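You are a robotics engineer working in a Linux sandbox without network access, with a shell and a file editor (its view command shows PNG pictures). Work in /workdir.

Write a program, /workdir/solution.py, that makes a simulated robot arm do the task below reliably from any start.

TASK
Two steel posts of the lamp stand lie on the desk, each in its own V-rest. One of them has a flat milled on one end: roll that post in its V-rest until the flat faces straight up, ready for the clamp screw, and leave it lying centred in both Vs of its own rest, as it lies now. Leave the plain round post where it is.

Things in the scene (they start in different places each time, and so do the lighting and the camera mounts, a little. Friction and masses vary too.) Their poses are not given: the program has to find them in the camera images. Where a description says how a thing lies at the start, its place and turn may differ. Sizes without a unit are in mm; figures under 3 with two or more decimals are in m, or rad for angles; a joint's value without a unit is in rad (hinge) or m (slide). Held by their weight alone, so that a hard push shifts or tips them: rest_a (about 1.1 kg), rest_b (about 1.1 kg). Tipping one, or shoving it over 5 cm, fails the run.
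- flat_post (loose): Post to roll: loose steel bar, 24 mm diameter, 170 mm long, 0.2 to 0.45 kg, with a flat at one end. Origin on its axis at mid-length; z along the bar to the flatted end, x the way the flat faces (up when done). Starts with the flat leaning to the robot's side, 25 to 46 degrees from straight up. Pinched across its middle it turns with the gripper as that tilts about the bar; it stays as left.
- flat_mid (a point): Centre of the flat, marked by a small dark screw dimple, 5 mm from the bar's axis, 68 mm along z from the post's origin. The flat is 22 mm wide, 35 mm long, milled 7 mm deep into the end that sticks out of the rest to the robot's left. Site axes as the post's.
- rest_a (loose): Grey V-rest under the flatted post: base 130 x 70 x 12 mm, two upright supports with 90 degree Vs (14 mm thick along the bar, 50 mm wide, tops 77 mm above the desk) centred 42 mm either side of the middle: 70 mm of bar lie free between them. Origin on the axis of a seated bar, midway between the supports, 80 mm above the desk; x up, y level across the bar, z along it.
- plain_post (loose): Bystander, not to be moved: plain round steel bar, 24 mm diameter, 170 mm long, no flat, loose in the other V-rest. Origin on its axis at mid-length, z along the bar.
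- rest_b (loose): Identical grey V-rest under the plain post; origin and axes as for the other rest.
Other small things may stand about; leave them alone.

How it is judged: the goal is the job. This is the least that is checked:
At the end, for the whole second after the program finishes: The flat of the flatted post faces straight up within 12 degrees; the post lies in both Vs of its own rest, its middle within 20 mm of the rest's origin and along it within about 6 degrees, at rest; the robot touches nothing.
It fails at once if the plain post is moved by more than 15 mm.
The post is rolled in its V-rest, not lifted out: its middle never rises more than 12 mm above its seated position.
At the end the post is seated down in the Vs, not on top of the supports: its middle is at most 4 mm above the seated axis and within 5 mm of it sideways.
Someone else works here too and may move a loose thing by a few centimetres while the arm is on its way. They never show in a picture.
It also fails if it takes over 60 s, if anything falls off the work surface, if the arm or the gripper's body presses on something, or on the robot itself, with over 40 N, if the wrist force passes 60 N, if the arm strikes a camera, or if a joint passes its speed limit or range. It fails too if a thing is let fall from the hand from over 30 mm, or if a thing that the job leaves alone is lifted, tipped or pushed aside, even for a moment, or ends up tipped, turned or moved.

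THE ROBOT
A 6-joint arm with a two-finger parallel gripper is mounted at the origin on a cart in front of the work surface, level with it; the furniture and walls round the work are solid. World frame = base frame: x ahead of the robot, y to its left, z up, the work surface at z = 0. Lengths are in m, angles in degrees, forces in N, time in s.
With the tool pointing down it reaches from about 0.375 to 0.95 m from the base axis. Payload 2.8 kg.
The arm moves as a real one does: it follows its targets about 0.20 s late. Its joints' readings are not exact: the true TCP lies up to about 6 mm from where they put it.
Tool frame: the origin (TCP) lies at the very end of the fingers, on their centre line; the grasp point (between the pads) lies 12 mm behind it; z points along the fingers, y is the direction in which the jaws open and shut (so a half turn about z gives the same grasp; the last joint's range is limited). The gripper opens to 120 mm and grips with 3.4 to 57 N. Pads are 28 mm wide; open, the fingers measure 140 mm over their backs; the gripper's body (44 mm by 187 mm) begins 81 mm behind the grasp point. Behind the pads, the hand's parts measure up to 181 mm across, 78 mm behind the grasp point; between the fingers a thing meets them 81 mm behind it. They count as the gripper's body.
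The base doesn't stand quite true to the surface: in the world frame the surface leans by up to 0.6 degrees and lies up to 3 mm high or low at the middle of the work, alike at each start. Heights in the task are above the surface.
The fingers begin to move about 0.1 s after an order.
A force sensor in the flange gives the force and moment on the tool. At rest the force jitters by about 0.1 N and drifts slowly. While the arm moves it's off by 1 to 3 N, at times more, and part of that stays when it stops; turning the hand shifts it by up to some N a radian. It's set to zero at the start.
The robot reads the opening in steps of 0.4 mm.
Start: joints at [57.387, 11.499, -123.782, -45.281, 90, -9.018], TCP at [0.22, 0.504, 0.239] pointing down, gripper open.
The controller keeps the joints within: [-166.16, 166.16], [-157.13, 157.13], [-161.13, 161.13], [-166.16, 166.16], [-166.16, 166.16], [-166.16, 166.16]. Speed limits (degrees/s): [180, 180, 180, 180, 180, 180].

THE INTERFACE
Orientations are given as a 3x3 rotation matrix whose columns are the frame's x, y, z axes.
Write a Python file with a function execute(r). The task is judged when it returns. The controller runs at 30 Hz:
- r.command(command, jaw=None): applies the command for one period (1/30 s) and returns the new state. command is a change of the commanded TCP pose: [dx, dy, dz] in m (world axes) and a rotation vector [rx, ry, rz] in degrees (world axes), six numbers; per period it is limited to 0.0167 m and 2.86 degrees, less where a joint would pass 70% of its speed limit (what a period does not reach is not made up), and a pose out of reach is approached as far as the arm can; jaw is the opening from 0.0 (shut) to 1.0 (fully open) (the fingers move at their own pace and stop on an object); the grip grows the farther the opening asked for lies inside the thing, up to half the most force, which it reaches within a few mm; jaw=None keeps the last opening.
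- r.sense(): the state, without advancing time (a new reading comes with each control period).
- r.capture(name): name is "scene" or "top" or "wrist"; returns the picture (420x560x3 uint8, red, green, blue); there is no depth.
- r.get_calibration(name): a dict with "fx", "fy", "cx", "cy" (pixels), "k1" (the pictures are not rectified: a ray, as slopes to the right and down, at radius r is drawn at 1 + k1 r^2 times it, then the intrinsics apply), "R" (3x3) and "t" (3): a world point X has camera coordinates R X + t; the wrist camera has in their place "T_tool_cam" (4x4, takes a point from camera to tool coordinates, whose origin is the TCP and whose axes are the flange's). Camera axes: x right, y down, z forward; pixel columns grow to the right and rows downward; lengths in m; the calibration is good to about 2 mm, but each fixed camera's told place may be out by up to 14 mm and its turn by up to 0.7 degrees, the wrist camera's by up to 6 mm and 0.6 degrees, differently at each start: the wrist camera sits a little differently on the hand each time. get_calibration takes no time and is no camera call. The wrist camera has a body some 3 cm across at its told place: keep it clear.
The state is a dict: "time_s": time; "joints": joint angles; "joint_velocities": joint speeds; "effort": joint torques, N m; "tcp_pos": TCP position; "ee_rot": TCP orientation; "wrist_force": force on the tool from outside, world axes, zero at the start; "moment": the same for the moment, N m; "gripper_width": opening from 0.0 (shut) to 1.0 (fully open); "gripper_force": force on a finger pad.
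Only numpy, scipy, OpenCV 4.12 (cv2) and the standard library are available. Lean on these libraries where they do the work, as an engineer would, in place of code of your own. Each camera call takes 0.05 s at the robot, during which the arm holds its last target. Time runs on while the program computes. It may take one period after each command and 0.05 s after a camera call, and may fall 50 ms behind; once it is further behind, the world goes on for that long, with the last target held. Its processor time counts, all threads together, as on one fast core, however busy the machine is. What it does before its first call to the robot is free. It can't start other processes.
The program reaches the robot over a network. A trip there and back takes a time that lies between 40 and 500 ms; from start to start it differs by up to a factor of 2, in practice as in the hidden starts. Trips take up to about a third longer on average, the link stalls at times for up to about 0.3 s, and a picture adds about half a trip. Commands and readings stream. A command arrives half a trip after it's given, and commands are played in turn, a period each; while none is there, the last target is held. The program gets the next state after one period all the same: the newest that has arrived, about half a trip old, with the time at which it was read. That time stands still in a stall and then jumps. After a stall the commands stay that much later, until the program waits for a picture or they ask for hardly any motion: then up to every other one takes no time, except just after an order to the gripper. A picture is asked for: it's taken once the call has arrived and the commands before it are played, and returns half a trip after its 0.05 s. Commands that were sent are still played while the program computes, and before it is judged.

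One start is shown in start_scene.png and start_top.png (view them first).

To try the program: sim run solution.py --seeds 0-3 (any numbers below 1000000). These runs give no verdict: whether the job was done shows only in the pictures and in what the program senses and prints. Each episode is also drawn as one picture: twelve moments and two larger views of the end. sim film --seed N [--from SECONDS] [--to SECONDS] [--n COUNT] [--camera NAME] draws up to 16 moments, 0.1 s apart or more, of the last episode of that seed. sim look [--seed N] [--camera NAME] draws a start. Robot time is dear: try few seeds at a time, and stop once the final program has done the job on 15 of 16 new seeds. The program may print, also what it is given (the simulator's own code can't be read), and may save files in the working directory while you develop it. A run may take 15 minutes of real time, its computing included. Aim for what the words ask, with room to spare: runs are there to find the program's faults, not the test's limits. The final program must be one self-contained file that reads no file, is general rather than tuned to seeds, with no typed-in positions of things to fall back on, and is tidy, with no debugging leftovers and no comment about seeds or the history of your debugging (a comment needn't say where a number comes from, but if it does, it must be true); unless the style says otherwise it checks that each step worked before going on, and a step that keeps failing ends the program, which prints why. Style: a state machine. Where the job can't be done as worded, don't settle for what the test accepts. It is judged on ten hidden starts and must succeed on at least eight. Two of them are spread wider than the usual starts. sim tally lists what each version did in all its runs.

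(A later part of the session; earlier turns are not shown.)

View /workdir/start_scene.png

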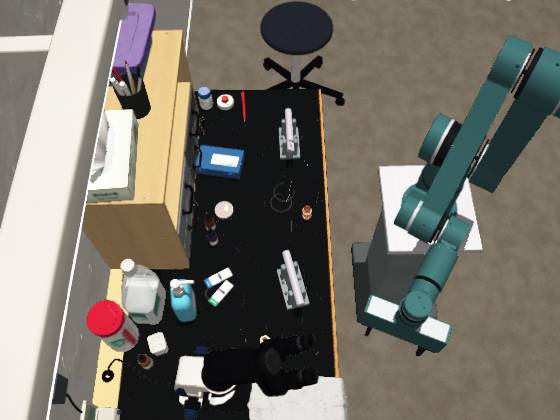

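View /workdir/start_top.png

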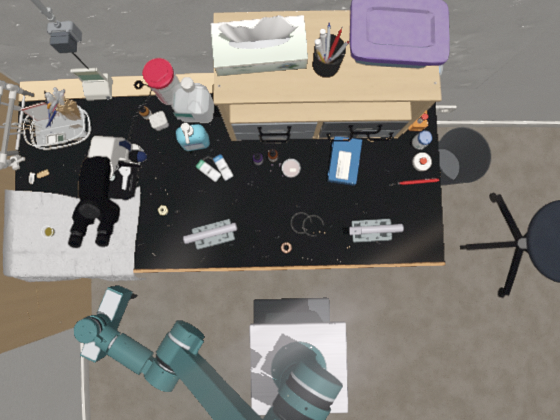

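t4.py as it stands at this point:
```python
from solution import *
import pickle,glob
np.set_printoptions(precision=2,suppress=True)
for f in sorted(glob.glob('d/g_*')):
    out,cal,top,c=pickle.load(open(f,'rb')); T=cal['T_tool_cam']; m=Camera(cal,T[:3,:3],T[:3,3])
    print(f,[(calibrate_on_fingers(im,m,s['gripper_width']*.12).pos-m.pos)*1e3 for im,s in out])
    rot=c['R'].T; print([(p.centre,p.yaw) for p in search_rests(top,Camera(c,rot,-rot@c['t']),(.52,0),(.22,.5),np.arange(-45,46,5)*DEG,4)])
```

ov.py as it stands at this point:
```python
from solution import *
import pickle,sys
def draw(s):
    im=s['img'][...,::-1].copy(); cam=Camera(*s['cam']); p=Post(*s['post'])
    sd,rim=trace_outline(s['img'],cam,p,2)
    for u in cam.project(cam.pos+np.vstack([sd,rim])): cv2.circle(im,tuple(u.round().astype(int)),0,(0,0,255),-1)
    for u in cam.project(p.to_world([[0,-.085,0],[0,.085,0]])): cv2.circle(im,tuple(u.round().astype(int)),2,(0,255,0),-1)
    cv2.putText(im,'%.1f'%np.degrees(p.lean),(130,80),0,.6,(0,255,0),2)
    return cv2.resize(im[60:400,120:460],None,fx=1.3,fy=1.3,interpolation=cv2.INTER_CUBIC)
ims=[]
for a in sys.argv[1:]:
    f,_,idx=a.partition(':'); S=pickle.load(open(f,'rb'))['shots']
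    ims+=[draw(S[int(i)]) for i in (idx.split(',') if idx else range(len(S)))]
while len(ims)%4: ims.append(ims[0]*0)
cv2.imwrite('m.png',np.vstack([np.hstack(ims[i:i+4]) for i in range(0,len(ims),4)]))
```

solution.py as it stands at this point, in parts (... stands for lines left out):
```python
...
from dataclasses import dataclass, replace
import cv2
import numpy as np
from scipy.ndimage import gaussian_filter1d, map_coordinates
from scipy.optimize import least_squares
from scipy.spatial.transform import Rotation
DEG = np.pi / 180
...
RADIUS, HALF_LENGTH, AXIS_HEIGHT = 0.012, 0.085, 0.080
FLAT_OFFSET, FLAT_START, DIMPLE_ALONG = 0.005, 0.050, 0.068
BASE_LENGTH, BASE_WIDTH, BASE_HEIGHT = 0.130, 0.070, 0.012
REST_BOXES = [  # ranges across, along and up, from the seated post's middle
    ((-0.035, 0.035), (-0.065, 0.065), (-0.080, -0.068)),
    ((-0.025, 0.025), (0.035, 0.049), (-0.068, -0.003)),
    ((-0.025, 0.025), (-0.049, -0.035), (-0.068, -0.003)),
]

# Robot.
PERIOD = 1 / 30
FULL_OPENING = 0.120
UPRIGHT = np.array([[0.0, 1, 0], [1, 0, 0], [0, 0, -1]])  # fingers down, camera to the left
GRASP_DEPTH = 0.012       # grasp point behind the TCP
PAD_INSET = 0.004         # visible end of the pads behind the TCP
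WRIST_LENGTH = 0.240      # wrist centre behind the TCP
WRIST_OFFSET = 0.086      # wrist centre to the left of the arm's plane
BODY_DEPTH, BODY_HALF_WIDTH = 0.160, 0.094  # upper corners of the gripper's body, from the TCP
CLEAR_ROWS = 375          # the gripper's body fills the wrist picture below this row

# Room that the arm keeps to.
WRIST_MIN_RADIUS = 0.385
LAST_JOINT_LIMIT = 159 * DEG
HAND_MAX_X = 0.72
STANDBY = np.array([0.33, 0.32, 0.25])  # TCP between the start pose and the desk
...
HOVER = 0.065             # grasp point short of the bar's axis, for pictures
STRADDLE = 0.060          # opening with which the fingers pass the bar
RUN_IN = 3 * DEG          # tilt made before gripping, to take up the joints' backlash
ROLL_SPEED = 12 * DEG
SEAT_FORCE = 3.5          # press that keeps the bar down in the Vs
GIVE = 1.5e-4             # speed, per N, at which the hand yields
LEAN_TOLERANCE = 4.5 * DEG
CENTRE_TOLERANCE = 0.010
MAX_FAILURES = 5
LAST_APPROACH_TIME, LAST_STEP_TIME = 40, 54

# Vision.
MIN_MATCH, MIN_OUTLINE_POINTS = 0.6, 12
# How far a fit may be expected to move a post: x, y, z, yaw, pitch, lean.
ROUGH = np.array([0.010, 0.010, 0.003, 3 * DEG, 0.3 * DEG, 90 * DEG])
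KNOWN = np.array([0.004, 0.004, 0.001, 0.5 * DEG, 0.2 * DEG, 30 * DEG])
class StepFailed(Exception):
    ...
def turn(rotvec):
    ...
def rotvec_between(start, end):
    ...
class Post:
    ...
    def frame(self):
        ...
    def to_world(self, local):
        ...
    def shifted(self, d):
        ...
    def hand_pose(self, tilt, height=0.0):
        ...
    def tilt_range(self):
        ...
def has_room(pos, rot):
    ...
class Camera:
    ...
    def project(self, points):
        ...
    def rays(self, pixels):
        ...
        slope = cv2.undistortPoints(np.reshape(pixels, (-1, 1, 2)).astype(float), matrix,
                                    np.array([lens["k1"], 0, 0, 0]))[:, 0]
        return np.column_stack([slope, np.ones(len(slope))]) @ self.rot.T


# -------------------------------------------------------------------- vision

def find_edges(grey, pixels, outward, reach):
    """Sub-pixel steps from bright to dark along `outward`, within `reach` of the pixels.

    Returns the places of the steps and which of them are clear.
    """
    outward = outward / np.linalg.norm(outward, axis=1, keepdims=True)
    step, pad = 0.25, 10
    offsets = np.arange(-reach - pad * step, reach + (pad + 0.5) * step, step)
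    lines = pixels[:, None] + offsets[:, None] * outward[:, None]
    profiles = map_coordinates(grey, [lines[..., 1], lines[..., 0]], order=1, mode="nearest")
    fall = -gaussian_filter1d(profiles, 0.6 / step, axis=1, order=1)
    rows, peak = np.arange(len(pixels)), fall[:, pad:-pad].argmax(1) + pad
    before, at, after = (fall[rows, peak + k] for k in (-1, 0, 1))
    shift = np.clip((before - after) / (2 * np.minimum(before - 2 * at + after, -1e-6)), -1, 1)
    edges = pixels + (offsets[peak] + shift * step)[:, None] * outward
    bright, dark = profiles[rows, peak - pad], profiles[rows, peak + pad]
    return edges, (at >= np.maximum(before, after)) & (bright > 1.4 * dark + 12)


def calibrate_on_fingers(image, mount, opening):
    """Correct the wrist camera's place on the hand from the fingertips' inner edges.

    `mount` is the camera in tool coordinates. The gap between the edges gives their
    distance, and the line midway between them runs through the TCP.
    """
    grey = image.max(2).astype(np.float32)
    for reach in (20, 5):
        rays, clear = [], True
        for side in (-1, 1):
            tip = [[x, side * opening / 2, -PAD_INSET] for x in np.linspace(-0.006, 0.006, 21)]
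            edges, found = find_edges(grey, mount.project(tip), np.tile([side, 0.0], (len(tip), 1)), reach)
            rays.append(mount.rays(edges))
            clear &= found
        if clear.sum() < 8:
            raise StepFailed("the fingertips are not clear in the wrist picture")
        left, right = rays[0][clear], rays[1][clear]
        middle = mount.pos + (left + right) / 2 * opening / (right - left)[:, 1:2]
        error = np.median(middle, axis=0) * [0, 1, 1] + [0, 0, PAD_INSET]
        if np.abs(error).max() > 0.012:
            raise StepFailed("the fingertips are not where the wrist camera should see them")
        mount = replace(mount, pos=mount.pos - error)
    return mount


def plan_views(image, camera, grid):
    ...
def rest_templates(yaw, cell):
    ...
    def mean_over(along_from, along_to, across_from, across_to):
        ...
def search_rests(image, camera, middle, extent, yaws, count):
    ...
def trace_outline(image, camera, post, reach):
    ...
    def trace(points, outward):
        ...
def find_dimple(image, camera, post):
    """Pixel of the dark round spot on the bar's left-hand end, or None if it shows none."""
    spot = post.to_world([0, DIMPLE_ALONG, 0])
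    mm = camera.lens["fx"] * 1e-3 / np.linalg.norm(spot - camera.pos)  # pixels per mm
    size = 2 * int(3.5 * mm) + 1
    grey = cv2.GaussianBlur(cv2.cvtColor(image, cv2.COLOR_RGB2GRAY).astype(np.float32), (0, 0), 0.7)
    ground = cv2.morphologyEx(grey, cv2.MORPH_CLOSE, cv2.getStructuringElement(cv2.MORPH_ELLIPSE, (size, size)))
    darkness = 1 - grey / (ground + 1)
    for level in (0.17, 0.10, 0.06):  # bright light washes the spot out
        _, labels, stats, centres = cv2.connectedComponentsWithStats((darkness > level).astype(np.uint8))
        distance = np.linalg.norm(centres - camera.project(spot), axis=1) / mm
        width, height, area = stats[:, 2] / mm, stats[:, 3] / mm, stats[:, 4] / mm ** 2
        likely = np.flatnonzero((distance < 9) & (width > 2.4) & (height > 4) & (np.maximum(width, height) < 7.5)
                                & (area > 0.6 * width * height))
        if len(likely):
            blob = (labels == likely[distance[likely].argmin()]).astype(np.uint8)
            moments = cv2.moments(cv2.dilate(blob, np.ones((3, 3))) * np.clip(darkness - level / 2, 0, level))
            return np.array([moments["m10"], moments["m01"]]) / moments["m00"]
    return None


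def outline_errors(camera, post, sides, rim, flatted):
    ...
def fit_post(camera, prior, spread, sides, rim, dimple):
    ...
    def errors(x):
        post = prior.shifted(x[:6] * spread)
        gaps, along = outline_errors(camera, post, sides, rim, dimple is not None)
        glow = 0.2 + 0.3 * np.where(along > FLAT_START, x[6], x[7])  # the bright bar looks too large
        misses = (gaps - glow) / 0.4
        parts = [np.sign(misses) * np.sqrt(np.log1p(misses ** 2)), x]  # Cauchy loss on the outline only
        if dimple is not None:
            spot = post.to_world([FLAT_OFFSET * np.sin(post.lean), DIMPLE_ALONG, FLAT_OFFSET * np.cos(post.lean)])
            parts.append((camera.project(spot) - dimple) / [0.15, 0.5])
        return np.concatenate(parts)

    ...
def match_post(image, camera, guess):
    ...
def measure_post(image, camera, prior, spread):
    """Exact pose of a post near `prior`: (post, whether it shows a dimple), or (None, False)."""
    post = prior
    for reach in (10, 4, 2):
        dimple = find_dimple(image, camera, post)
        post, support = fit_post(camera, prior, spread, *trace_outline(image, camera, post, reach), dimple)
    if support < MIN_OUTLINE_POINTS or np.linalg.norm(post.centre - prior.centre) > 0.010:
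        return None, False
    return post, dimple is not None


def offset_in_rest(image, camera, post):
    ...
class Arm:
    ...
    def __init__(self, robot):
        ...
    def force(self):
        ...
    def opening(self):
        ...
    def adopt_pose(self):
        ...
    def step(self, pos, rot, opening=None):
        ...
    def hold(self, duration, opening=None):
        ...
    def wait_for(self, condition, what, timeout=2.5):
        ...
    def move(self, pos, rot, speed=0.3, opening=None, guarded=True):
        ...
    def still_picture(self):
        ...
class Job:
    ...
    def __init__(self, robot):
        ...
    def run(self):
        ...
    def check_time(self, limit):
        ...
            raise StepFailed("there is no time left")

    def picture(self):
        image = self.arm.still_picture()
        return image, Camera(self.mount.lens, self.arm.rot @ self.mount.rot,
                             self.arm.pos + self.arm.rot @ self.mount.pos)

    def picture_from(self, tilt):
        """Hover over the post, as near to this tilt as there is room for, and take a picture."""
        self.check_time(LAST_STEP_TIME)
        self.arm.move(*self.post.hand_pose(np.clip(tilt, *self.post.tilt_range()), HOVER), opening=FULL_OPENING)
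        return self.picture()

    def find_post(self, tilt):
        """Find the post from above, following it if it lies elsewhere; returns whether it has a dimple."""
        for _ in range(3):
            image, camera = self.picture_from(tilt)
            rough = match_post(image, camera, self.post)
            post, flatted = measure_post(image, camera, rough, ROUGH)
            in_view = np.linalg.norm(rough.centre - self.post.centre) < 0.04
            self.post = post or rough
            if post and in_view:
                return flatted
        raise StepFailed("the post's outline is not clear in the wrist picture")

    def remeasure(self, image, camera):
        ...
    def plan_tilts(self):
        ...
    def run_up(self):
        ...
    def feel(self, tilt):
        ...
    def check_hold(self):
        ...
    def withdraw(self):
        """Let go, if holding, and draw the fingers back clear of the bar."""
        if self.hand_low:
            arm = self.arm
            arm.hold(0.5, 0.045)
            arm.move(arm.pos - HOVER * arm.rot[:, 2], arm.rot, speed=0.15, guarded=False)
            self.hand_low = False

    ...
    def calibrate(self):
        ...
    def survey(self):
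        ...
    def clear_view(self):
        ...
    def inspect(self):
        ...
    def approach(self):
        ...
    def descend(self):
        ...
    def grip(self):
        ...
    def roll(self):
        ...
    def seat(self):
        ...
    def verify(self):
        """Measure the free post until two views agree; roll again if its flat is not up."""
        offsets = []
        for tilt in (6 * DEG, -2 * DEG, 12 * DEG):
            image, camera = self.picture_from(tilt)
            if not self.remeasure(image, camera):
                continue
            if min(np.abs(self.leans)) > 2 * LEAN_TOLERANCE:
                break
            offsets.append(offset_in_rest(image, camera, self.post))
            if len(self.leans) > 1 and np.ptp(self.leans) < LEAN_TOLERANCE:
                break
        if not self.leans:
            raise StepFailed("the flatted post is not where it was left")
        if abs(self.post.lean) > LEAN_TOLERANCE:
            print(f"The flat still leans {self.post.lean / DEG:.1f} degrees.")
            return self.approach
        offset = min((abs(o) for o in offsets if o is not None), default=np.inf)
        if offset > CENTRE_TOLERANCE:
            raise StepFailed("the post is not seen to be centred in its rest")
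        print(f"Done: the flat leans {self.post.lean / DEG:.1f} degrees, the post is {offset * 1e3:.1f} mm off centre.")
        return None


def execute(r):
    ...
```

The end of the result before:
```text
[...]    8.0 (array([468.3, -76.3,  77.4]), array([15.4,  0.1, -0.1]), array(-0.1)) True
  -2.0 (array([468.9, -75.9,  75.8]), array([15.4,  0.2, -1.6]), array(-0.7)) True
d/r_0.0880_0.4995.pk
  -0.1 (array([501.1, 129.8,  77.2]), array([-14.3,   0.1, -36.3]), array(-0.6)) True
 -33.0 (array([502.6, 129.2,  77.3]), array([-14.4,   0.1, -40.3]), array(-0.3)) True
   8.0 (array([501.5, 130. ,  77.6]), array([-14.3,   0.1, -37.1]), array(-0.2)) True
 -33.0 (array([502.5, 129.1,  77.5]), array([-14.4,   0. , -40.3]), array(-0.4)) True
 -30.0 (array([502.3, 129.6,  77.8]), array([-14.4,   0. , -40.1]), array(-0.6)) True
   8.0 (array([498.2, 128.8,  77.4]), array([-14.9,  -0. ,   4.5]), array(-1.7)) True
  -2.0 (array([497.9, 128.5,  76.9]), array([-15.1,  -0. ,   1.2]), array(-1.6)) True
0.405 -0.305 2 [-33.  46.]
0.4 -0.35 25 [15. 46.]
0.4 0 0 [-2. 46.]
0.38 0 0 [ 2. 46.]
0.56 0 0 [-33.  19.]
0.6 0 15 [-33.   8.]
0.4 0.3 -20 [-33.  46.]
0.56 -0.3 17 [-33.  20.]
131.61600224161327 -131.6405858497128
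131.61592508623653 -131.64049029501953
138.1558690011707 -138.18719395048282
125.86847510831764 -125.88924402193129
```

```bash
cd /workdir; sed -i 's/for tilt in (6 \* DEG, -2 \* DEG, 12 \* DEG)/for tilt in (8 * DEG, 1 * DEG, 14 * DEG)/' solution.py; mkdir -p old; mv d/r_* old; cat solution.py hook.py > dev.py; sim run dev.py --seeds 2-7
```

```text
seed 2: ran (24.97 s, 0.73 s of it while the program computed)
  peaks (forces smoothed over 0.04 s; joint_speed as a share of its limit): {'wrist_N': 10.05, 'joint_speed': 0.44}
  printed:
      5.4 [501.1 129.8  77.2] [-14.3   0.1 -36.3] True True q [   6   25 -130  -65   91  -69]
      7.5 [500.4 129.9  77.8] [-14.2   0.1 -37.3] True True q [  10   40 -146 -116   82  -67]
      9.9 [501.3 130.1  78.8] [-14.2   0.1 -38.1] True True q [   8   50 -140 -118   83  -69]
      touch at 23.5
      roll [ 12.6 -18.7] [19.2 18.7] F0 [-1.9 -0.5  1.2] min [-4.7 -1.4 -2.3] max [1.3 2.1 8.3] end [-4.3 -1.   8.1] off [-1.1  0.  -1.6] maxup -0.0
      21.9 [501.4 130.6  77.6] [-14.2   0.1   2.1] True True q [   4   23 -127  -52   92  -72]
      23.5 [501.5 129.8  77. ] [-14.4   0.1  -2. ] True True q [   5   24 -133  -66   90  -71]
    Done: the flat leans 0.1 degrees, the post is 0.2 mm off centre.
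    d/r_0.0880_0.4995.pk mount [ 0.  -0.7 -1.7] top [array([516., 144., -15.]), array([532., -68., -10.])]
seed 3: ran (29.77 s, 0.92 s of it while the program computed)
  peaks (forces smoothed over 0.04 s; joint_speed as a share of its limit): {'wrist_N': 6.01, 'joint_speed': 0.36}
  printed:
      5.9 [404.  106.6  78.3] [ 2.6 -0.   0. ] True False q [   2   16 -149  -75   91  -93]
      9.4 [ 403.2 -305.6   77.7] [  2.8   0.1 -34.6] True True q [ -48   24 -134  -67   90 -143]
      11.8 [ 403.6 -304.3   77.5] [  2.7   0.2 -37.2] True True q [ -57   32 -147 -100  108 -149]
      14.3 [ 404.2 -304.9   78.3] [  2.8   0.2 -37. ] True True q [ -54   45 -142 -108  105 -145]
      touch at 23.5
      roll [ 17.2 -18.5] [21.6 18.5] F0 [-1.2  0.8  0. ] min [-4.5 -1.1  0. ] max [-0.7  2.3  5.6] end [-1.3  1.   4.8] off [-0.9  0.  -0.7] maxup -0.0
      24.4 [ 402.3 -304.7   77.7] [ 2.7  0.2 -0.8] True True q [ -43   23 -130  -57   84 -136]
      26.2 [ 402.7 -303.8   76.3] [  2.8   0.3 -12.8] True True q [ -47   23 -135  -68   89 -139]
      28.2 [ 403.7 -304.7   77.8] [ 2.8  0.3 -0.5] True True q [ -41   24 -126  -49   80 -133]
    Done: the flat leans -0.8 degrees, the post is 0.7 mm off centre.
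    d/r_0.0671_0.4890.pk mount [0.  0.2 1.1] top [array([408.,  96.,   5.]), array([ 408., -320.,    5.])]
seed 4: ran (23.97 s, 0.73 s of it while the program computed)
  peaks (forces smoothed over 0.04 s; joint_speed as a share of its limit): {'wrist_N': 7.74, 'joint_speed': 0.36}
  printed:
      5.1 [549.1 227.4  78.2] [-14.1  -0.  -36.5] True True q [  15   29 -122  -61   90  -60]
      7.1 [547.1 227.6  78.3] [-13.9  -0.1 -37.2] True True q [  20   39 -133 -100   78  -58]
      9.5 [549.  227.7  78.3] [-14.   -0.1 -37.6] True True q [  18   48 -128 -102   80  -59]
      touch at 23.5
      roll [ 12.2 -18.6] [16.8 18.6] F0 [-2.4 -1.1  1. ] min [-3.2 -1.3 -4.1] max [1.7 1.1 3.7] end [-1.5 -0.9  1.5] off [-0.3  0.  -2. ] maxup -0.0
      19.4 [548.4 228.3  77.5] [-13.8  -0.1   3.6] True True q [  12   30 -115  -47   94  -64]
      20.9 [549.  227.4  77.6] [-14.   -0.1  -1.4] True True q [  14   30 -120  -59   90  -62]
      22.5 [549.1 227.5  77.2] [-13.6  -0.2   8.6] True True q [  11   31 -109  -38   96  -65]
    Done: the flat leans 3.6 degrees, the post is 0.0 mm off centre.
    d/r_0.0820_0.5066.pk mount [ 0.   0.1 -5.8] top [array([540., 236., -15.]), array([ 524., -272.,  -20.])]
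seed 5: ran (28.93 s, 1.0 s of it while the program computed)
  peaks (forces smoothed over 0.04 s; joint_speed as a share of its limit): {'wrist_N': 7.29, 'joint_speed': 0.36}
  printed:
      5.2 [392.  211.7  77. ] [-12.9  -0.    0. ] True False q [  17   18 -144  -73   90  -58]
      9.1 [ 541.8 -292.8   76.5] [ -7.6   0.1 -37.1] True True q [ -37   31 -117  -59   90 -117]
      11.5 [ 541.5 -291.7   76.3] [ -7.6   0.2 -39.2] True True q [ -42   40 -132 -100  102 -123]
      14.0 [ 542.3 -292.4   77.1] [ -7.6   0.2 -37.7] True True q [ -40   49 -126 -102  100 -121]
      touch at 24.7
      roll [ 16.7 -18.8] [21.1 18.8] F0 [-2.8  1.4  1.7] min [-3.9 -1.3 -2.7] max [3.7 1.4 5. ] end [0.5 0.1 1.5] off [-0.2 -0.  -1.5] maxup -0.0
      23.9 [ 541.5 -293.2   76.3] [-7.9  0.2  1.7] True True q [ -35   32 -110  -45   86 -117]
      25.5 [ 542.4 -292.7   76.1] [-8.   0.1 -3.5] True True q [ -36   32 -117  -57   90 -118]
      27.4 [ 542.5 -292.5   75.9] [-7.6  0.   6.6] True True q [ -34   34 -104  -35   84 -115]
    Done: the flat leans 1.7 degrees, the post is 0.1 mm off centre.
    d/r_0.0785_0.4982.pk mount [-0.  -1.2 -3.2] top [array([396., 212., -15.]), array([ 540., -296.,  -10.])]
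seed 6: ran (27.17 s, 0.72 s of it while the program computed)
  peaks (forces smoothed over 0.04 s; joint_speed as a share of its limit): {'wrist_N': 7.31, 'joint_speed': 0.45}
  printed:
      5.0 [473.5 191.1  78.2] [ -4.2   0.  -45.9] True True q [  12   23 -134  -67   91  -73]
      7.2 [472.6 191.1  79.1] [ -4.   -0.  -45.6] True True q [  18   47 -148 -130   81  -70]
      9.7 [473.8 191.7  79.6] [ -4.1  -0.  -45.9] True True q [  16   55 -142 -129   82  -72]
      touch at 23.9
      roll [ 12.4 -23. ] [19.7 23. ] F0 [1.  0.  0.2] min [-6.1 -1.1 -2.8] max [3.8 2.1 7.2] end [-2.4  1.8  2.5] off [-0.6  0.  -1.2] maxup -0.0
      22.5 [472.8 191.5  77.8] [-4.1  0.   1.2] True True q [  11   22 -128  -52   92  -75]
      24.0 [473.  190.7  77.2] [-4.3 -0.  -3.5] True True q [  12   23 -134  -67   90  -74]
      25.7 [473.6 190.6  77.5] [-4.  -0.1  4. ] True True q [  10   24 -123  -42   93  -76]
    Done: the flat leans 1.2 degrees, the post is 0.1 mm off centre.
    d/r_0.0422_0.4898.pk mount [ 0.  -1.5  3.5] top [array([476., 188.,  -5.]), array([ 456., -176.,    5.])]
seed 7: ran (26.07 s, 0.81 s of it while the program computed)
  peaks (forces smoothed over 0.04 s; joint_speed as a share of its limit): {'wrist_N': 9.08, 'joint_speed': 0.4}
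  printed:
      5.2 [501.1 207.7  77.9] [29.5 -0.  -0. ] True False q [  14   26 -128  -63   91 -106]
      8.7 [ 496.2 -253.4   76.8] [ -9.1   0.1 -41.8] True True q [ -35   27 -126  -63   90 -115]
      10.9 [ 496.4 -252.    77.6] [ -9.2   0.1 -41.1] True True q [ -43   42 -143 -115  103 -122]
      13.3 [ 496.9 -252.2   78. ] [ -9.2   0.  -41.1] True True q [ -40   51 -136 -115  101 -119]
      touch at 23.9
      roll [ 15.9 -20.6] [20.5 20.6] F0 [-2.3  0.9  1. ] min [-3.5 -0.6 -4.2] max [3.3 2.4 4.4] end [-2.1  1.9  1.6] off [-0.1  0.  -1.9] maxup -0.0
      23.2 [ 496.5 -253.4   77.2] [-9.1  0.  -0. ] True True q [ -34   27 -120  -50   87 -115]
      24.6 [ 497.1 -252.7   77.1] [-9.1 -0.  -2.9] True True q [ -36   27 -126  -63   90 -117]
    Done: the flat leans -1.5 degrees, the post is 0.4 mm off centre.
    d/r_0.0489_0.4891.pk mount [0.  1.7 0.9] top [array([508., 212.,  30.]), array([ 508., -252.,  -10.])]
seed 2 drawn, picture: /workdir/pics/film_19_2.png
seed 3 drawn, picture: /workdir/pics/film_19_3.png
seed 4 drawn, picture: /workdir/pics/film_19_4.png
seed 5 drawn, picture: /workdir/pics/film_19_5.png
seed 6 drawn, picture: /workdir/pics/film_19_6.png
seed 7 drawn, picture: /workdir/pics/film_19_7.png
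6 run
```

```bash
cd /workdir; cat > t6.py <<'E'
from solution import *
import pickle
np.set_printoptions(precision=0,suppress=True,linewidth=250)
ims=[]
for f,idx in (('d/r_0.0820_0.5066.pk',(0,2,4,3,5)),('d/r_0.0671_0.4890.pk',(1,3,5,4,6))):
    S=pickle.load(open(f,'rb'))['shots']; row=[]
    for i in idx:
        s=S[i]; cam=Camera(*s['cam']); p=Post(*s['post']); u=cam.project(p.to_world([0,.07,0])).round().astype(int)
        row.append(cv2.resize(s['img'][u[1]-40:u[1]+50,u[0]-36:u[0]+36,::-1],None,fx=5,fy=5,interpolation=cv2.INTER_NEAREST))
        u=cam.project(p.to_world([0,.078,0])).round().astype(int); g=s['img'].min(2)[u[1],u[0]-29:u[0]+30]; k=np.flatnonzero(g>70); print(g[max(k[0]-3,0):k[0]+6],g[k[-1]-6:k[-1]+4])
    ims.append(np.hstack(row))
cv2.imwrite('m.png',np.vstack(ims))
E
python3 t6.py
```

View /workdir/m.png

```text
[ 46  43  41  73 162 240 242 241 242] [226 216 176 107  54  60  71  65  56  53]
[ 40  62 150 234 237 233 233 236] [238 235 230 226 219 180 113  65  63]
[ 55  57  53  73 129 232 255 255 255] [64 59 65 64 67 80 88 70 59 64]
[ 59  54  53  94 215 255 255 254 254] [254 254 255 255 255 180 102  68  62  63]
[ 50  48  53 126 229 255 253 252 252] [252 253 255 252 206 144 112  68  53  48]
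[ 60  56  62 144 255 255 255 255 255] [255 255 255 255 240 150  72  53  59  56]
[ 65 161 241 245 241 241 241] [242 240 238 236 229 189 102]
[ 38  31  50 126 221 255 255 255 255] [255 255 255 255 255 255  99  53  59  61]
[ 36  32  64 132 192 210 208 205 208] [212 215 212 209 200 168  97  39  34  41]
[ 37  31  55 122 190 201 203 201 200] [207 206 203 198 193 168 100  39  34  36]
```

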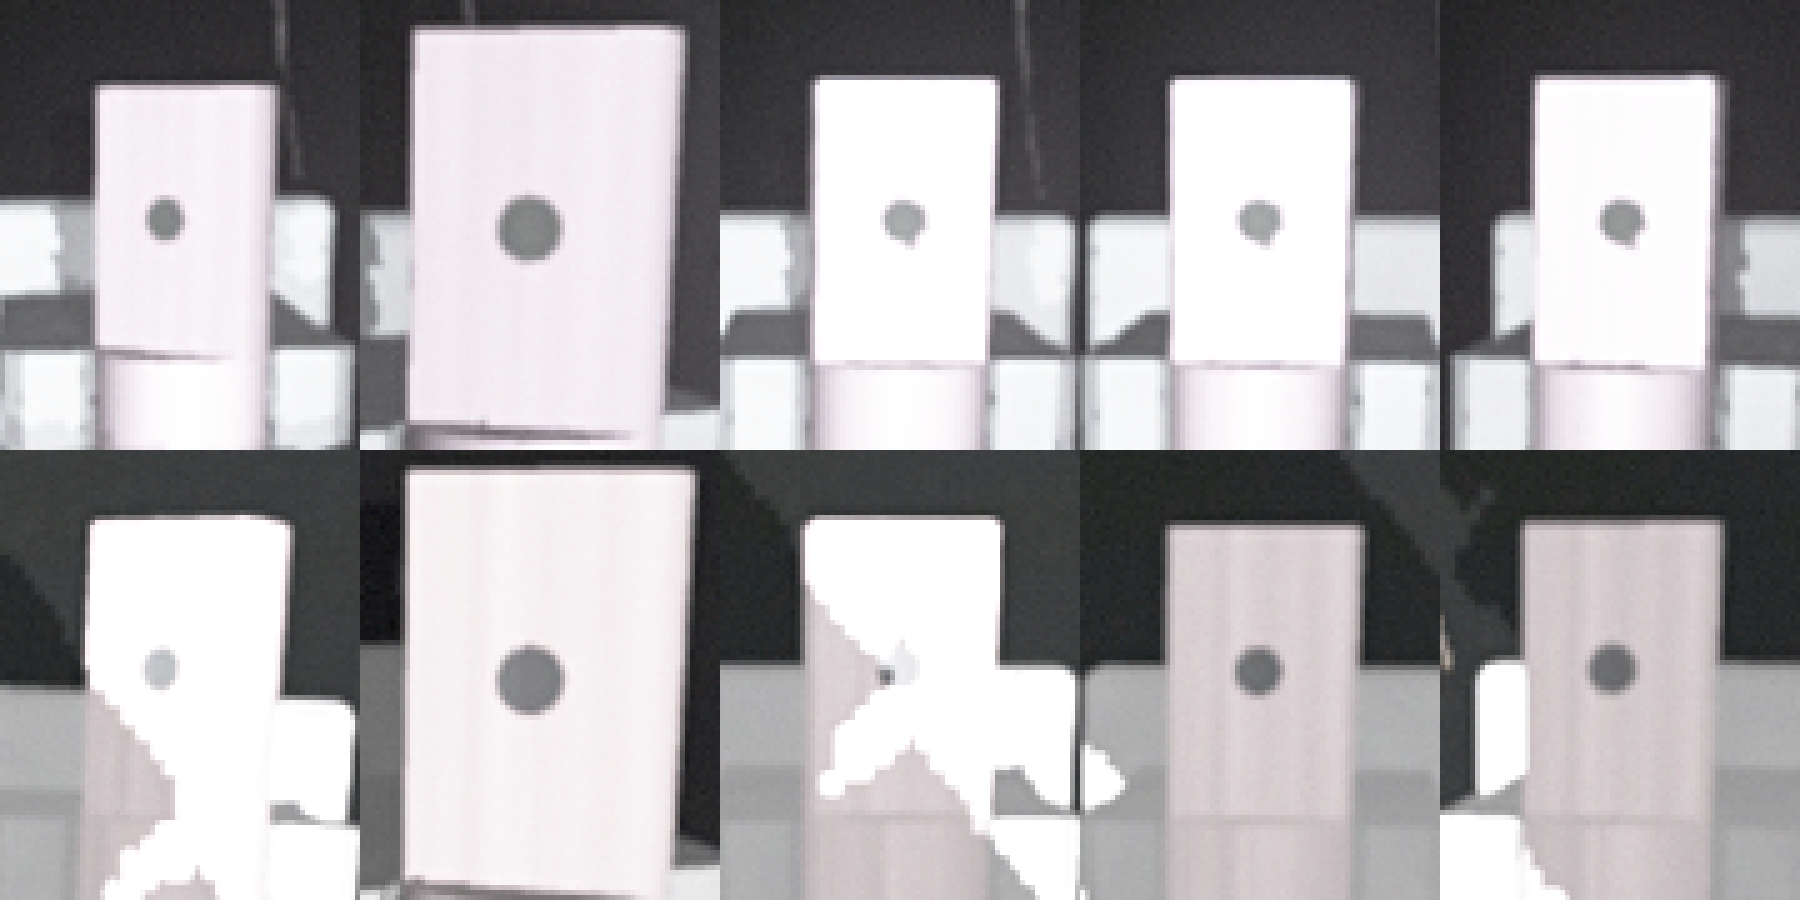

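```bash
cd /workdir; cat > t7.py <<'E'
import solution as S,pickle,glob,sys,numpy as np
from solution import *
np.set_printoptions(precision=1,suppress=True,linewidth=170)
src=open('solution.py').read()
i=src.index('def find_edges');j=src.index('def calibrate_on'); fe=src[i:j]
D=[pickle.load(open(f,'rb')) for f in sorted(glob.glob('d/r_*'))+sorted(glob.glob('old/r_0.084*'))]
for name,expr in [('base','profiles'),('log','np.log(profiles+5)'),('clip70','np.minimum(profiles,np.median(profiles[:,-pad:],axis=1,keepdims=True)+70)'),('clip45','np.minimum(profiles,np.median(profiles[:,-pad:],axis=1,keepdims=True)+45)'),('tanh50','np.tanh((profiles-np.median(profiles[:,-pad:],axis=1,keepdims=True))/50)')]:
    exec(fe.replace('gaussian_filter1d(profiles,','gaussian_filter1d(%s,'%expr),S.__dict__); print(name)
    for d in D:
        o=[];v=[];z=[]
        for s in d['shots']:
            if not s['fl']: continue
            cam=Camera(*s['cam']); p0=Post(*s['post']); p,fl=measure_post(s['img'],cam,p0,KNOWN)
            e=(cam.pos-p0.centre)@p0.frame; v.append(np.degrees(np.arctan2(e[0],e[2]))); o.append(np.degrees(p.lean) if p else np.nan)
        F=d['rolls'][0]; rot=F[-1,1]-F[0,1]; o=np.array(o); o[:3]+=rot
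        print('  ',o, '  view',np.round(v) if name=='base' else '')
E
python3 t7.py
```

```text
base
   [-0.   0.3  0.   1.3 -3.5  4. ]   view [ -4. -31. -31.   3.  -4.   9.]
   [-0.7  0.   0.   0.  -2.9]   view [ -1. -28. -27.   4.  -3.]
   [  2.4  -0.2   0.1  -0.8 -12.9  -0.5]   view [ -4. -25. -25.   4.  -4.   9.]
   [ 0.5 -1.5  0.1  1.7 -3.5  6.7]   view [ -4. -26. -27.   3.  -4.   9.]
   [ 0.7 -0.  -0.4  3.6 -1.4  8.6]   view [ -7. -25. -26.   4.  -4.   9.]
   [ 1.   0.  -0.7  2.2 -2. ]   view [ -1. -26. -26.   3.  -4.]
   [ 2.2  0.1 -0.3  2.3  0.2]   view [ -3. -25. -25.   3.  -7.]
   [-0.2 -0.8  0.9 -0.1 -1.1]   view [ -3. -23. -22.   5.  -6.]
log
   [ 1.3 -0.  -0.   0.2 -0.2  0.2]   view 
   [ 0.3  0.   0.3 -1.4 -1.5]   view 
   [  2.2  -0.    0.5  -0.6 -11.6  -0.5]   view 
   [ 1.  -1.3 -0.2  0.2 -0.4 -0.2]   view 
   [ 1.   0.4 -0.   3.  -1.1  3.5]   view 
   [ 1.1 -0.4 -0.5  0.9 -1. ]   view 
   [ 2.3 -0.  -0.   1.4  0.8]   view 
   [ 0.4 -0.7  0.9  0.4  0.4]   view 
clip70
   [ 1.2  0.   0.2  0.4 -1.1  1.2]   view 
   [ 0.6  0.1  0.4 -1.1 -1.2]   view 
   [  2.3   0.3   0.7  -0.4 -12.   -0.3]   view 
   [ 1.5 -1.4  0.   0.8 -1.1  1.2]   view 
   [ 1.7  0.2  0.1  2.6 -0.4  4.6]   view 
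   [ 1.8 -0.2 -0.3  1.2 -0.8]   view 
   [2.8 0.  0.2 1.5 0.4]   view 
   [ 0.7 -0.7  1.3  0.9 -0.2]   view 
clip45
   [ 1.4  0.1  0.2  0.1 -0.6  0.9]   view 
   [ 0.6  0.3  0.3 -1.2 -0.8]   view 
   [  2.3   0.5   0.8  -0.3 -11.8  -0.2]   view 
   [ 1.5 -1.3  0.   0.5 -0.7  0.9]   view 
   [ 1.9  0.1 -0.1  2.4  0.   4. ]   view 
   [ 1.9 -0.3 -0.3  0.9 -0.4]   view 
   [2.8 0.2 0.4 1.4 0.7]   view 
   [ 1.3 -0.8  0.7  0.9  0.6]   view 
tanh50
   [ 1.4  0.1  0.2  0.1 -0.6  0.8]   view 
   [ 0.5  0.3  0.5 -1.2 -0.9]   view 
   [  2.3   0.4   0.7  -0.3 -11.9  -0.3]   view 
   [ 1.4 -1.3 -0.   0.4 -0.6  0.8]   view 
   [ 1.7  0.1 -0.   2.4 -0.1  3.8]   view 
   [ 1.7 -0.2 -0.3  0.9 -0.5]   view 
   [2.7 0.2 0.3 1.4 0.7]   view 
   [ 1.  -0.8  0.8  0.7  0.6]   view
```

```bash
cd /workdir; python3 - <<'E'
s=open('solution.py').read()
def rep(a,b):
    global s
    assert s.count(a)==1,a; s=s.replace(a,b)
rep("    fall = -gaussian_filter1d(profiles, 0.6","    # On a log scale the bar's dim outline outweighs the corner of the brightly lit flat.\n    fall = -gaussian_filter1d(np.log(profiles + 5), 0.6")
rep("glow = 0.2 + 0.3","glow = 0.5 + 0.3")
rep("159 * DEG","162 * DEG")
rep("arm.hold(0.5, 0.045)","arm.hold(0.5, STRADDLE)")
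rep("def picture_from(self, tilt):","def picture_from(self, tilt, opening=STRADDLE):")
rep("HOVER), opening=FULL_OPENING)","HOVER), opening=opening)")
rep("            image, camera = self.picture_from(tilt)\n            rough","            image, camera = self.picture_from(tilt, FULL_OPENING)\n            rough")
rep("(8 * DEG, 1 * DEG, 14 * DEG)","(20 * DEG, -12 * DEG, 4 * DEG)")
open('solution.py','w').write(s)
E
python3 t4.py | grep d/g
cat > t8.py <<'E'
from solution import *
import pickle,glob,sys
np.set_printoptions(precision=1,suppress=True,linewidth=170)
for f in sys.argv[1:]:
    S=[s for s in pickle.load(open(f,'rb'))['shots'] if s['fl']]; out=[]
    def desk(s):
        p=Post(*s['post']); cam=Camera(*s['cam']); g=np.arange(-.14,.14,.0005); A,B=np.meshgrid(g,g+.03)
        u=cam.project(p.to_world(np.dstack([A,B,0*A-.08]))).astype(np.float32)
        im=s['img'].max(2).astype(np.float32); hp=np.clip(cv2.morphologyEx(cv2.GaussianBlur(im,(0,0),.8),cv2.MORPH_TOPHAT,np.ones((7,7)))-6,0,40)
        hp[cv2.dilate((cv2.medianBlur(s['img'].max(2),7)>85).astype(np.uint8),np.ones((17,17)))>0]=0; hp[340:]=0
        return cv2.remap(hp,u,None,1)
    a=desk(S[0])
    for s in S[1:]:
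        c=cv2.matchTemplate(desk(s),a[30:-30,30:-30],cv2.TM_CCOEFF_NORMED); _,m,_,l=cv2.minMaxLoc(c); out.append(((np.array(l)-30)*.5).tolist())
    print(f,out)
E
python3 t8.py d/r_*
```

```text
d/g_0.0671.pk [array([0.  , 0.29, 2.39]), array([0.  , 0.12, 2.  ])]
d/g_0.0840.pk [array([ 0.  , -1.28,  1.62]), array([ 0.  , -1.42,  1.35])]
d/g_0.0847.pk [array([0.  , 4.58, 1.3 ]), array([0.  , 4.28, 0.71])]
d/g_0.0880.pk [array([ 0.  , -0.67, -0.7 ]), array([ 0.  , -0.65, -0.33])]
d/r_0.0422_0.4898.pk [[0.5, 0.5], [0.5, 0.0], [0.0, 0.0], [-0.5, 0.5], [0.5, 0.5]]
d/r_0.0489_0.4891.pk [[0.5, -0.5], [0.0, 0.0], [-0.5, -0.5], [-1.0, -0.5]]
d/r_0.0671_0.4890.pk [[0.5, -1.0], [0.0, -1.0], [0.0, -1.5], [-0.5, -1.5], [-0.5, -1.0]]
d/r_0.0785_0.4982.pk [[1.0, 0.0], [0.5, -0.5], [-0.5, 0.0], [-0.5, 0.5], [-1.0, 0.5]]
d/r_0.0820_0.5066.pk [[0.0, 0.0], [0.0, 1.0], [-0.5, 0.0], [-0.5, 0.0], [-0.5, 2.0]]
d/r_0.0880_0.4995.pk [[0.0, 0.5], [0.0, 0.0], [-1.0, 0.0], [-1.5, 0.5]]
```

```bash
cd /workdir; sed -i 's/PAD_INSET = 0.004/PAD_INSET = 0.005/' solution.py; cat > inj.py <<'E'

N=dict(a=0,d=0,g=0); _ap,_de,_gr=Job.approach,Job.descend,Job.grip
def mode(s): return int(s.robot.get_calibration('top')['t'][0]>.08)+int(s.robot.get_calibration('top')['t'][0]>.045)
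def approach(s):
    N['a']+=1
    if N['a']==1 and mode(s)==0: print('INJ moved'); s.post=s.post.shifted(np.array([.025,.03,0,.15,0,0]))
    return _ap(s)
def descend(s):
    N['d']+=1
    if N['d']==1 and mode(s)==1: print('INJ late move'); s.post=s.post.shifted(np.array([0,.016,0,0,0,0]))
    return _de(s)
def grip(s):
    N['g']+=1
    if N['g']==1 and mode(s)!=1: d=(9 if mode(s)==0 else -15)*DEG; print('INJ roll',d/DEG); s.tilts=(s.tilts[0],s.tilts[1]+d)
    return _gr(s)
Job.approach,Job.descend,Job.grip=approach,descend,grip
E
cat solution.py hook.py inj.py > dev_inj.py; sim run dev_inj.py --seeds 4-6
```

```text
seed 4: ran (38.67 s, 0.92 s of it while the program computed)
  peaks (forces smoothed over 0.04 s; joint_speed as a share of its limit): {'wrist_N': 5.89, 'joint_speed': 0.36}
  printed:
      5.1 [549.2 227.5  78. ] [-14.1   0.  -36.3] True True q [  15   29 -122  -61   90  -60]
      7.2 [547.4 227.6  78.3] [-13.9  -0.  -36.2] True True q [  20   39 -133 -100   78  -58]
      9.6 [549.  227.8  78.5] [-14.   -0.  -37.2] True True q [  18   48 -128 -102   81  -60]
    INJ roll -14.999999999999998
      touch at 24.3
      roll [ 12.2 -18.1] [15.2  3.1] F0 [-1.7  0.2  0.1] min [-3.3 -2.9  0. ] max [0.3 1.2 4.5] end [-1.7 -2.5  3.8] off [-0.3 -0.  -1. ] maxup -0.0
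      18.1 [548.7 227.8  77. ] [-13.9   0.1 -14.1] True True q [  10   33 -103  -28   98  -67]
    The flat still leans -14.1 degrees.
      20.5 [548.  227.3  77.7] [-13.9  -0.  -16.9] True True q [  17   33 -128  -79   85  -60]
      22.8 [549.3 227.5  77.4] [-13.9  -0.1 -17.7] True True q [  16   42 -125  -84   86  -61]
      touch at 24.7
      roll [25.4 -8.4] [30.4  8.4] F0 [-2.2 -1.4  1.4] min [-4.2 -1.6  0.5] max [-1.4  0.9  3.5] end [-2.7 -1.3  3.1] off [-1.1  0.  -0.8] maxup -0.0
      33.0 [548.9 227.3  76.6] [-13.8   0.    2.7] True True q [  10   33 -103  -28   98  -67]
      35.4 [547.9 227.2  77.6] [-13.8  -0.   -1.8] True True q [  17   34 -129  -83   84  -60]
      37.1 [549.8 226.6  78. ] [-13.9  -0.1  -0.2] True True q [  13   30 -118  -54   92  -63]
    Done: the flat leans -0.2 degrees, the post is 0.7 mm off centre.
    d/r_0.0820_0.5066.pk mount [ 0.   0.2 -5.5] top [array([540., 236., -15.]), array([ 524., -272.,  -20.])]
seed 5: ran (42.53 s, 1.54 s of it while the program computed)
  peaks (forces smoothed over 0.04 s; joint_speed as a share of its limit): {'wrist_N': 8.63, 'joint_speed': 0.4}
  printed:
      5.2 [392.9 216.9  83.7] [-12.9  -0.1 -34.7] True True q [  17   18 -144  -73   90  -58]
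      7.3 [391.5 216.   83.2] [-12.9  -0.2 -34.7] True False q [  25   34 -154 -112   79  -54]
    approach failed: the flatted post is not where it was
      9.3 [394.1 213.5  80.3] [-13.    0.  -34.7] True False q [  18   18 -145  -73   90  -59]
      13.4 [ 541.8 -292.7   76.4] [ -7.6   0.2 -36.6] True True q [ -37   31 -117  -59   90 -117]
      15.6 [ 541.7 -292.    76.2] [ -7.6   0.2 -37. ] True True q [ -42   39 -132  -99  102 -123]
    INJ late move
      18.2 [ 545.1 -276.5   76.3] [ -7.8   0.3 -36.8] True False q [ -39   49 -127 -102   99 -120]
    descend failed: the flatted post is not between the fingers
      21.4 [ 542.6 -292.2   80.4] [ -7.6   0.  -37.1] True True q [ -35   31 -119  -60   90 -118]
      23.8 [ 541.  -291.7   76.7] [ -7.6   0.3 -36.9] True True q [ -42   39 -132  -99  102 -123]
      26.5 [ 542.1 -292.2   77.8] [ -7.5   0.4 -37.4] True True q [ -40   49 -126 -101  100 -121]
      touch at 23.9
      roll [ 29.4 -18.5] [33.8 18.5] F0 [-2.2  0.9  0.6] min [-3.7 -1.2 -3.2] max [4.  1.8 4. ] end [0.4 0.5 1.2] off [-0.1 -0.  -2. ] maxup -0.0
      36.5 [ 542.1 -292.9   75.7] [-7.9  0.6  2.4] True True q [ -32   36  -97  -25   82 -114]
      39.0 [ 541.6 -292.9   75.8] [-7.8  0.6 -3.1] True True q [ -39   34 -127  -81   96 -121]
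      41.0 [ 543.2 -292.8   77.3] [-7.8  0.5 -1.3] True True q [ -36   32 -114  -52   88 -118]
    Done: the flat leans -1.3 degrees, the post is 0.0 mm off centre.
    d/r_0.0785_0.4982.pk mount [ 0.  -1.1 -2.9] top [array([396., 212., -15.]), array([ 540., -296.,  -10.])]
seed 6: ran (46.09 s, 1.48 s of it while the program computed)
  peaks (forces smoothed over 0.04 s; joint_speed as a share of its limit): {'wrist_N': 11.14, 'joint_speed': 0.43}
  printed:
      5.0 [473.6 191.3  78.3] [ -4.1   0.2 -44.9] True True q [  12   23 -134  -67   91  -73]
    INJ moved
      7.5 [498.6 221.3  78.3] [  4.5   0.2 -44.9] False False q [  18   46 -144 -124   84  -78]
    approach failed: the flatted post is not where it was
      9.7 [474.7 191.4  81.1] [ -4.1   0.  -44.4] True True q [  15   26 -129  -65   90  -80]
      11.3 [473.1 191.3  78.2] [ -4.1   0.2 -44.7] True True q [  12   23 -135  -68   90  -74]
      13.7 [471.9 191.6  78.5] [ -3.8   0.2 -46.6] True True q [  17   46 -148 -129   81  -70]
      16.1 [473.9 191.8  79.8] [ -3.9   0.2 -46.1] True True q [  16   56 -142 -129   83  -72]
    INJ roll 9.0
      touch at 23.9
      roll [ 18.8 -23.1] [26.9 32.1] F0 [0.8 0.2 0.2] min [-6.  -1.9 -2.9] max [4.  1.5 9.1] end [-4.4 -1.2  7.9] off [-0.6 -0.  -0.5] maxup -0.0
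      29.6 [472.9 192.   77.8] [-4.   0.4 10.8] True True q [  10   25 -116  -32   95  -77]
    The flat still leans 10.8 degrees.
      31.3 [473.1 191.2  77.9] [-4.   0.4  9.5] True True q [  11   23 -128  -52   92  -75]
      33.8 [473.3 191.7  79. ] [-3.9  0.4  9.6] True True q [  12   33 -132  -71   91  -74]
      touch at 24.3
      roll [36.4  4.8] [38.7 -4.8] F0 [ 0.4 -0.8  1. ] min [-5.8 -2.5 -1.9] max [ 2.2 -0.1 10.1] end [-2.2 -0.5  4.6] off [-0.5  0.   0.1] maxup 0.1
      42.1 [474.2 192.4  78.3] [-4.   0.5  0.9] True True q [  10   25 -116  -32   95  -77]
      44.6 [472.3 192.3  78.8] [-3.6  0.5 -2.8] True True q [  15   30 -143  -95   86  -72]
    Done: the flat leans -0.9 degrees, the post is 0.8 mm off centre.
    d/r_0.0422_0.4898.pk mount [ 0.  -1.4  3.7] top [array([476., 188.,  -5.]), array([ 456., -176.,    5.])]
seed 4 drawn, picture: /workdir/pics/film_22_4.png
seed 5 drawn, picture: /workdir/pics/film_22_5.png
seed 6 drawn, picture: /workdir/pics/film_22_6.png
3 run
```

```bash
cd /workdir; python3 ov.py d/r_0.0785_0.4982.pk:0,1,2,6,9,10 d/r_0.0422_0.4898.pk:2,9; python3 -c "
from solution import *
import pickle
s=pickle.load(open('d/r_0.0785_0.4982.pk','rb'))['shots'][0]; print(s['prior'],find_dimple(s['img'],Camera(*s['cam']),Post(*s['post'])))
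cv2.imwrite('m2.png',cv2.resize(s['img'][100:220,240:360,::-1],None,fx=6,fy=6,interpolation=0))"
```

View /workdir/m.png

View /workdir/m2.png

```text
(array([0.392, 0.212, 0.08 ]), np.float64(-0.22689280275926282), 0.0, 0.0) None
```

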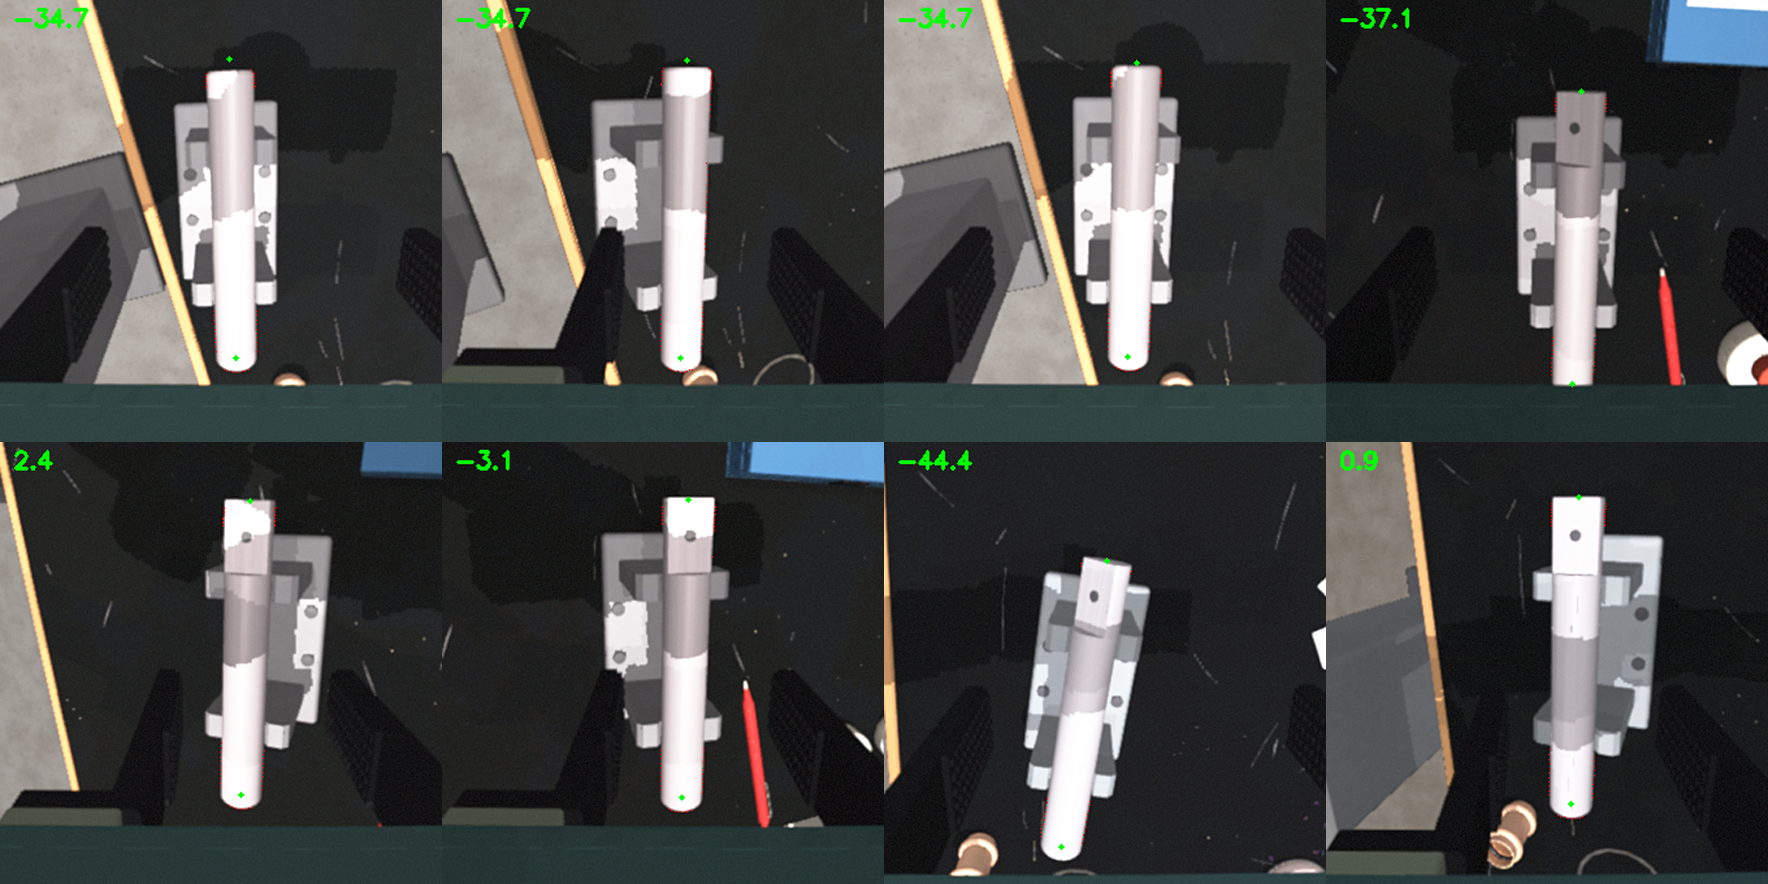

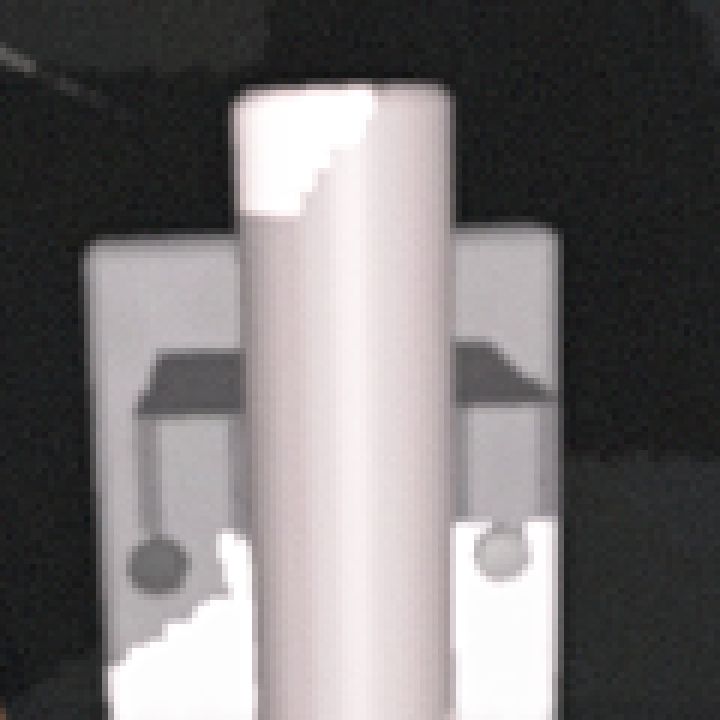

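```bash
cd /workdir; cat > t9.py <<'E'
from solution import *
import solution,pickle,glob,sys
np.set_printoptions(precision=2,suppress=True,linewidth=170)
G=[];_ls=least_squares
def ls(*a,**k):
    f=_ls(*a,**k); ls.x=f.x; return f
solution.least_squares=ls
fp=n=0;miss=[];Z=[]
for f in sorted(glob.glob('d/r_*')+glob.glob('old/r_*')):
    for i,s in enumerate(pickle.load(open(f,'rb'))['shots']):
        cam=Camera(*s['cam']); p=Post(*s['post'])
        q,fl=measure_post(s['img'],cam,p,KNOWN)
        if fl!=s['fl']: miss.append((f,i,fl))
        if fl: G.append(ls.x[6:]); Z.append([q.centre[2]*1e3,q.pitch/DEG])
        for d in (.04,.06,.08,.1,.12):
            n+=1; fp+=find_dimple(s['img'],cam,replace(p,centre=p.to_world([0,-d,0]))) is not None
print('false',fp,'of',n,'changed',miss,len(G),np.mean(G,0),np.std(G,0),np.mean(Z,0),np.std(Z,0))
E
python3 t9.py
python3 - <<'E'
s=open('solution.py').read()
def rep(a,b):
    global s
    assert s.count(a)==1,a; s=s.replace(a,b)
i=s.index("        if len(likely):"); j=s.index("    return None\n\n\ndef outline")
s=s[:i]+'''        for label in likely:
            blob = labels == label
            x, y = (centres[label] + ring).T
            if map_coordinates(grey, [y, x], order=1).min() * (1 - level) < np.percentile(grey[blob], 10):
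                continue  # the corner of a shadow, not a spot with bright steel all round it
            weight = cv2.dilate(blob.astype(np.uint8), np.ones((3, 3))) * np.clip(darkness - level / 2, 0, level)
            moments = cv2.moments(weight)
            return np.array([moments["m10"], moments["m01"]]) / moments["m00"]
'''+s[j:]
rep("    for level in (0.17","    angles = np.arange(0, 360, 15) * DEG\n    ring = 4 * mm * np.column_stack([np.cos(angles), np.sin(angles)])\n    for level in (0.17")
rep("np.ptp(self.leans) < LEAN_TOLERANCE","np.ptp(self.leans) < VIEW_AGREEMENT")
rep("CENTRE_TOLERANCE = 0.010\n","VIEW_AGREEMENT = 6 * DEG\nCENTRE_TOLERANCE = 0.010\n")
rep("glow = 0.5 + 0.3","glow = 0.8 + 0.3")
open('solution.py','w').write(s)
E
python3 t9.py
```

```text
false 0 of 385 changed [('d/r_0.0785_0.4982.pk', 0, False)] 68 [0.82 0.65] [0.7  0.46] [77.96 -0.11] [2.58 1.24]
false 0 of 385 changed [('d/r_0.0785_0.4982.pk', 0, False)] 68 [ 0.03 -0.13] [0.7  0.46] [77.72 -0.13] [2.51 1.24]
```

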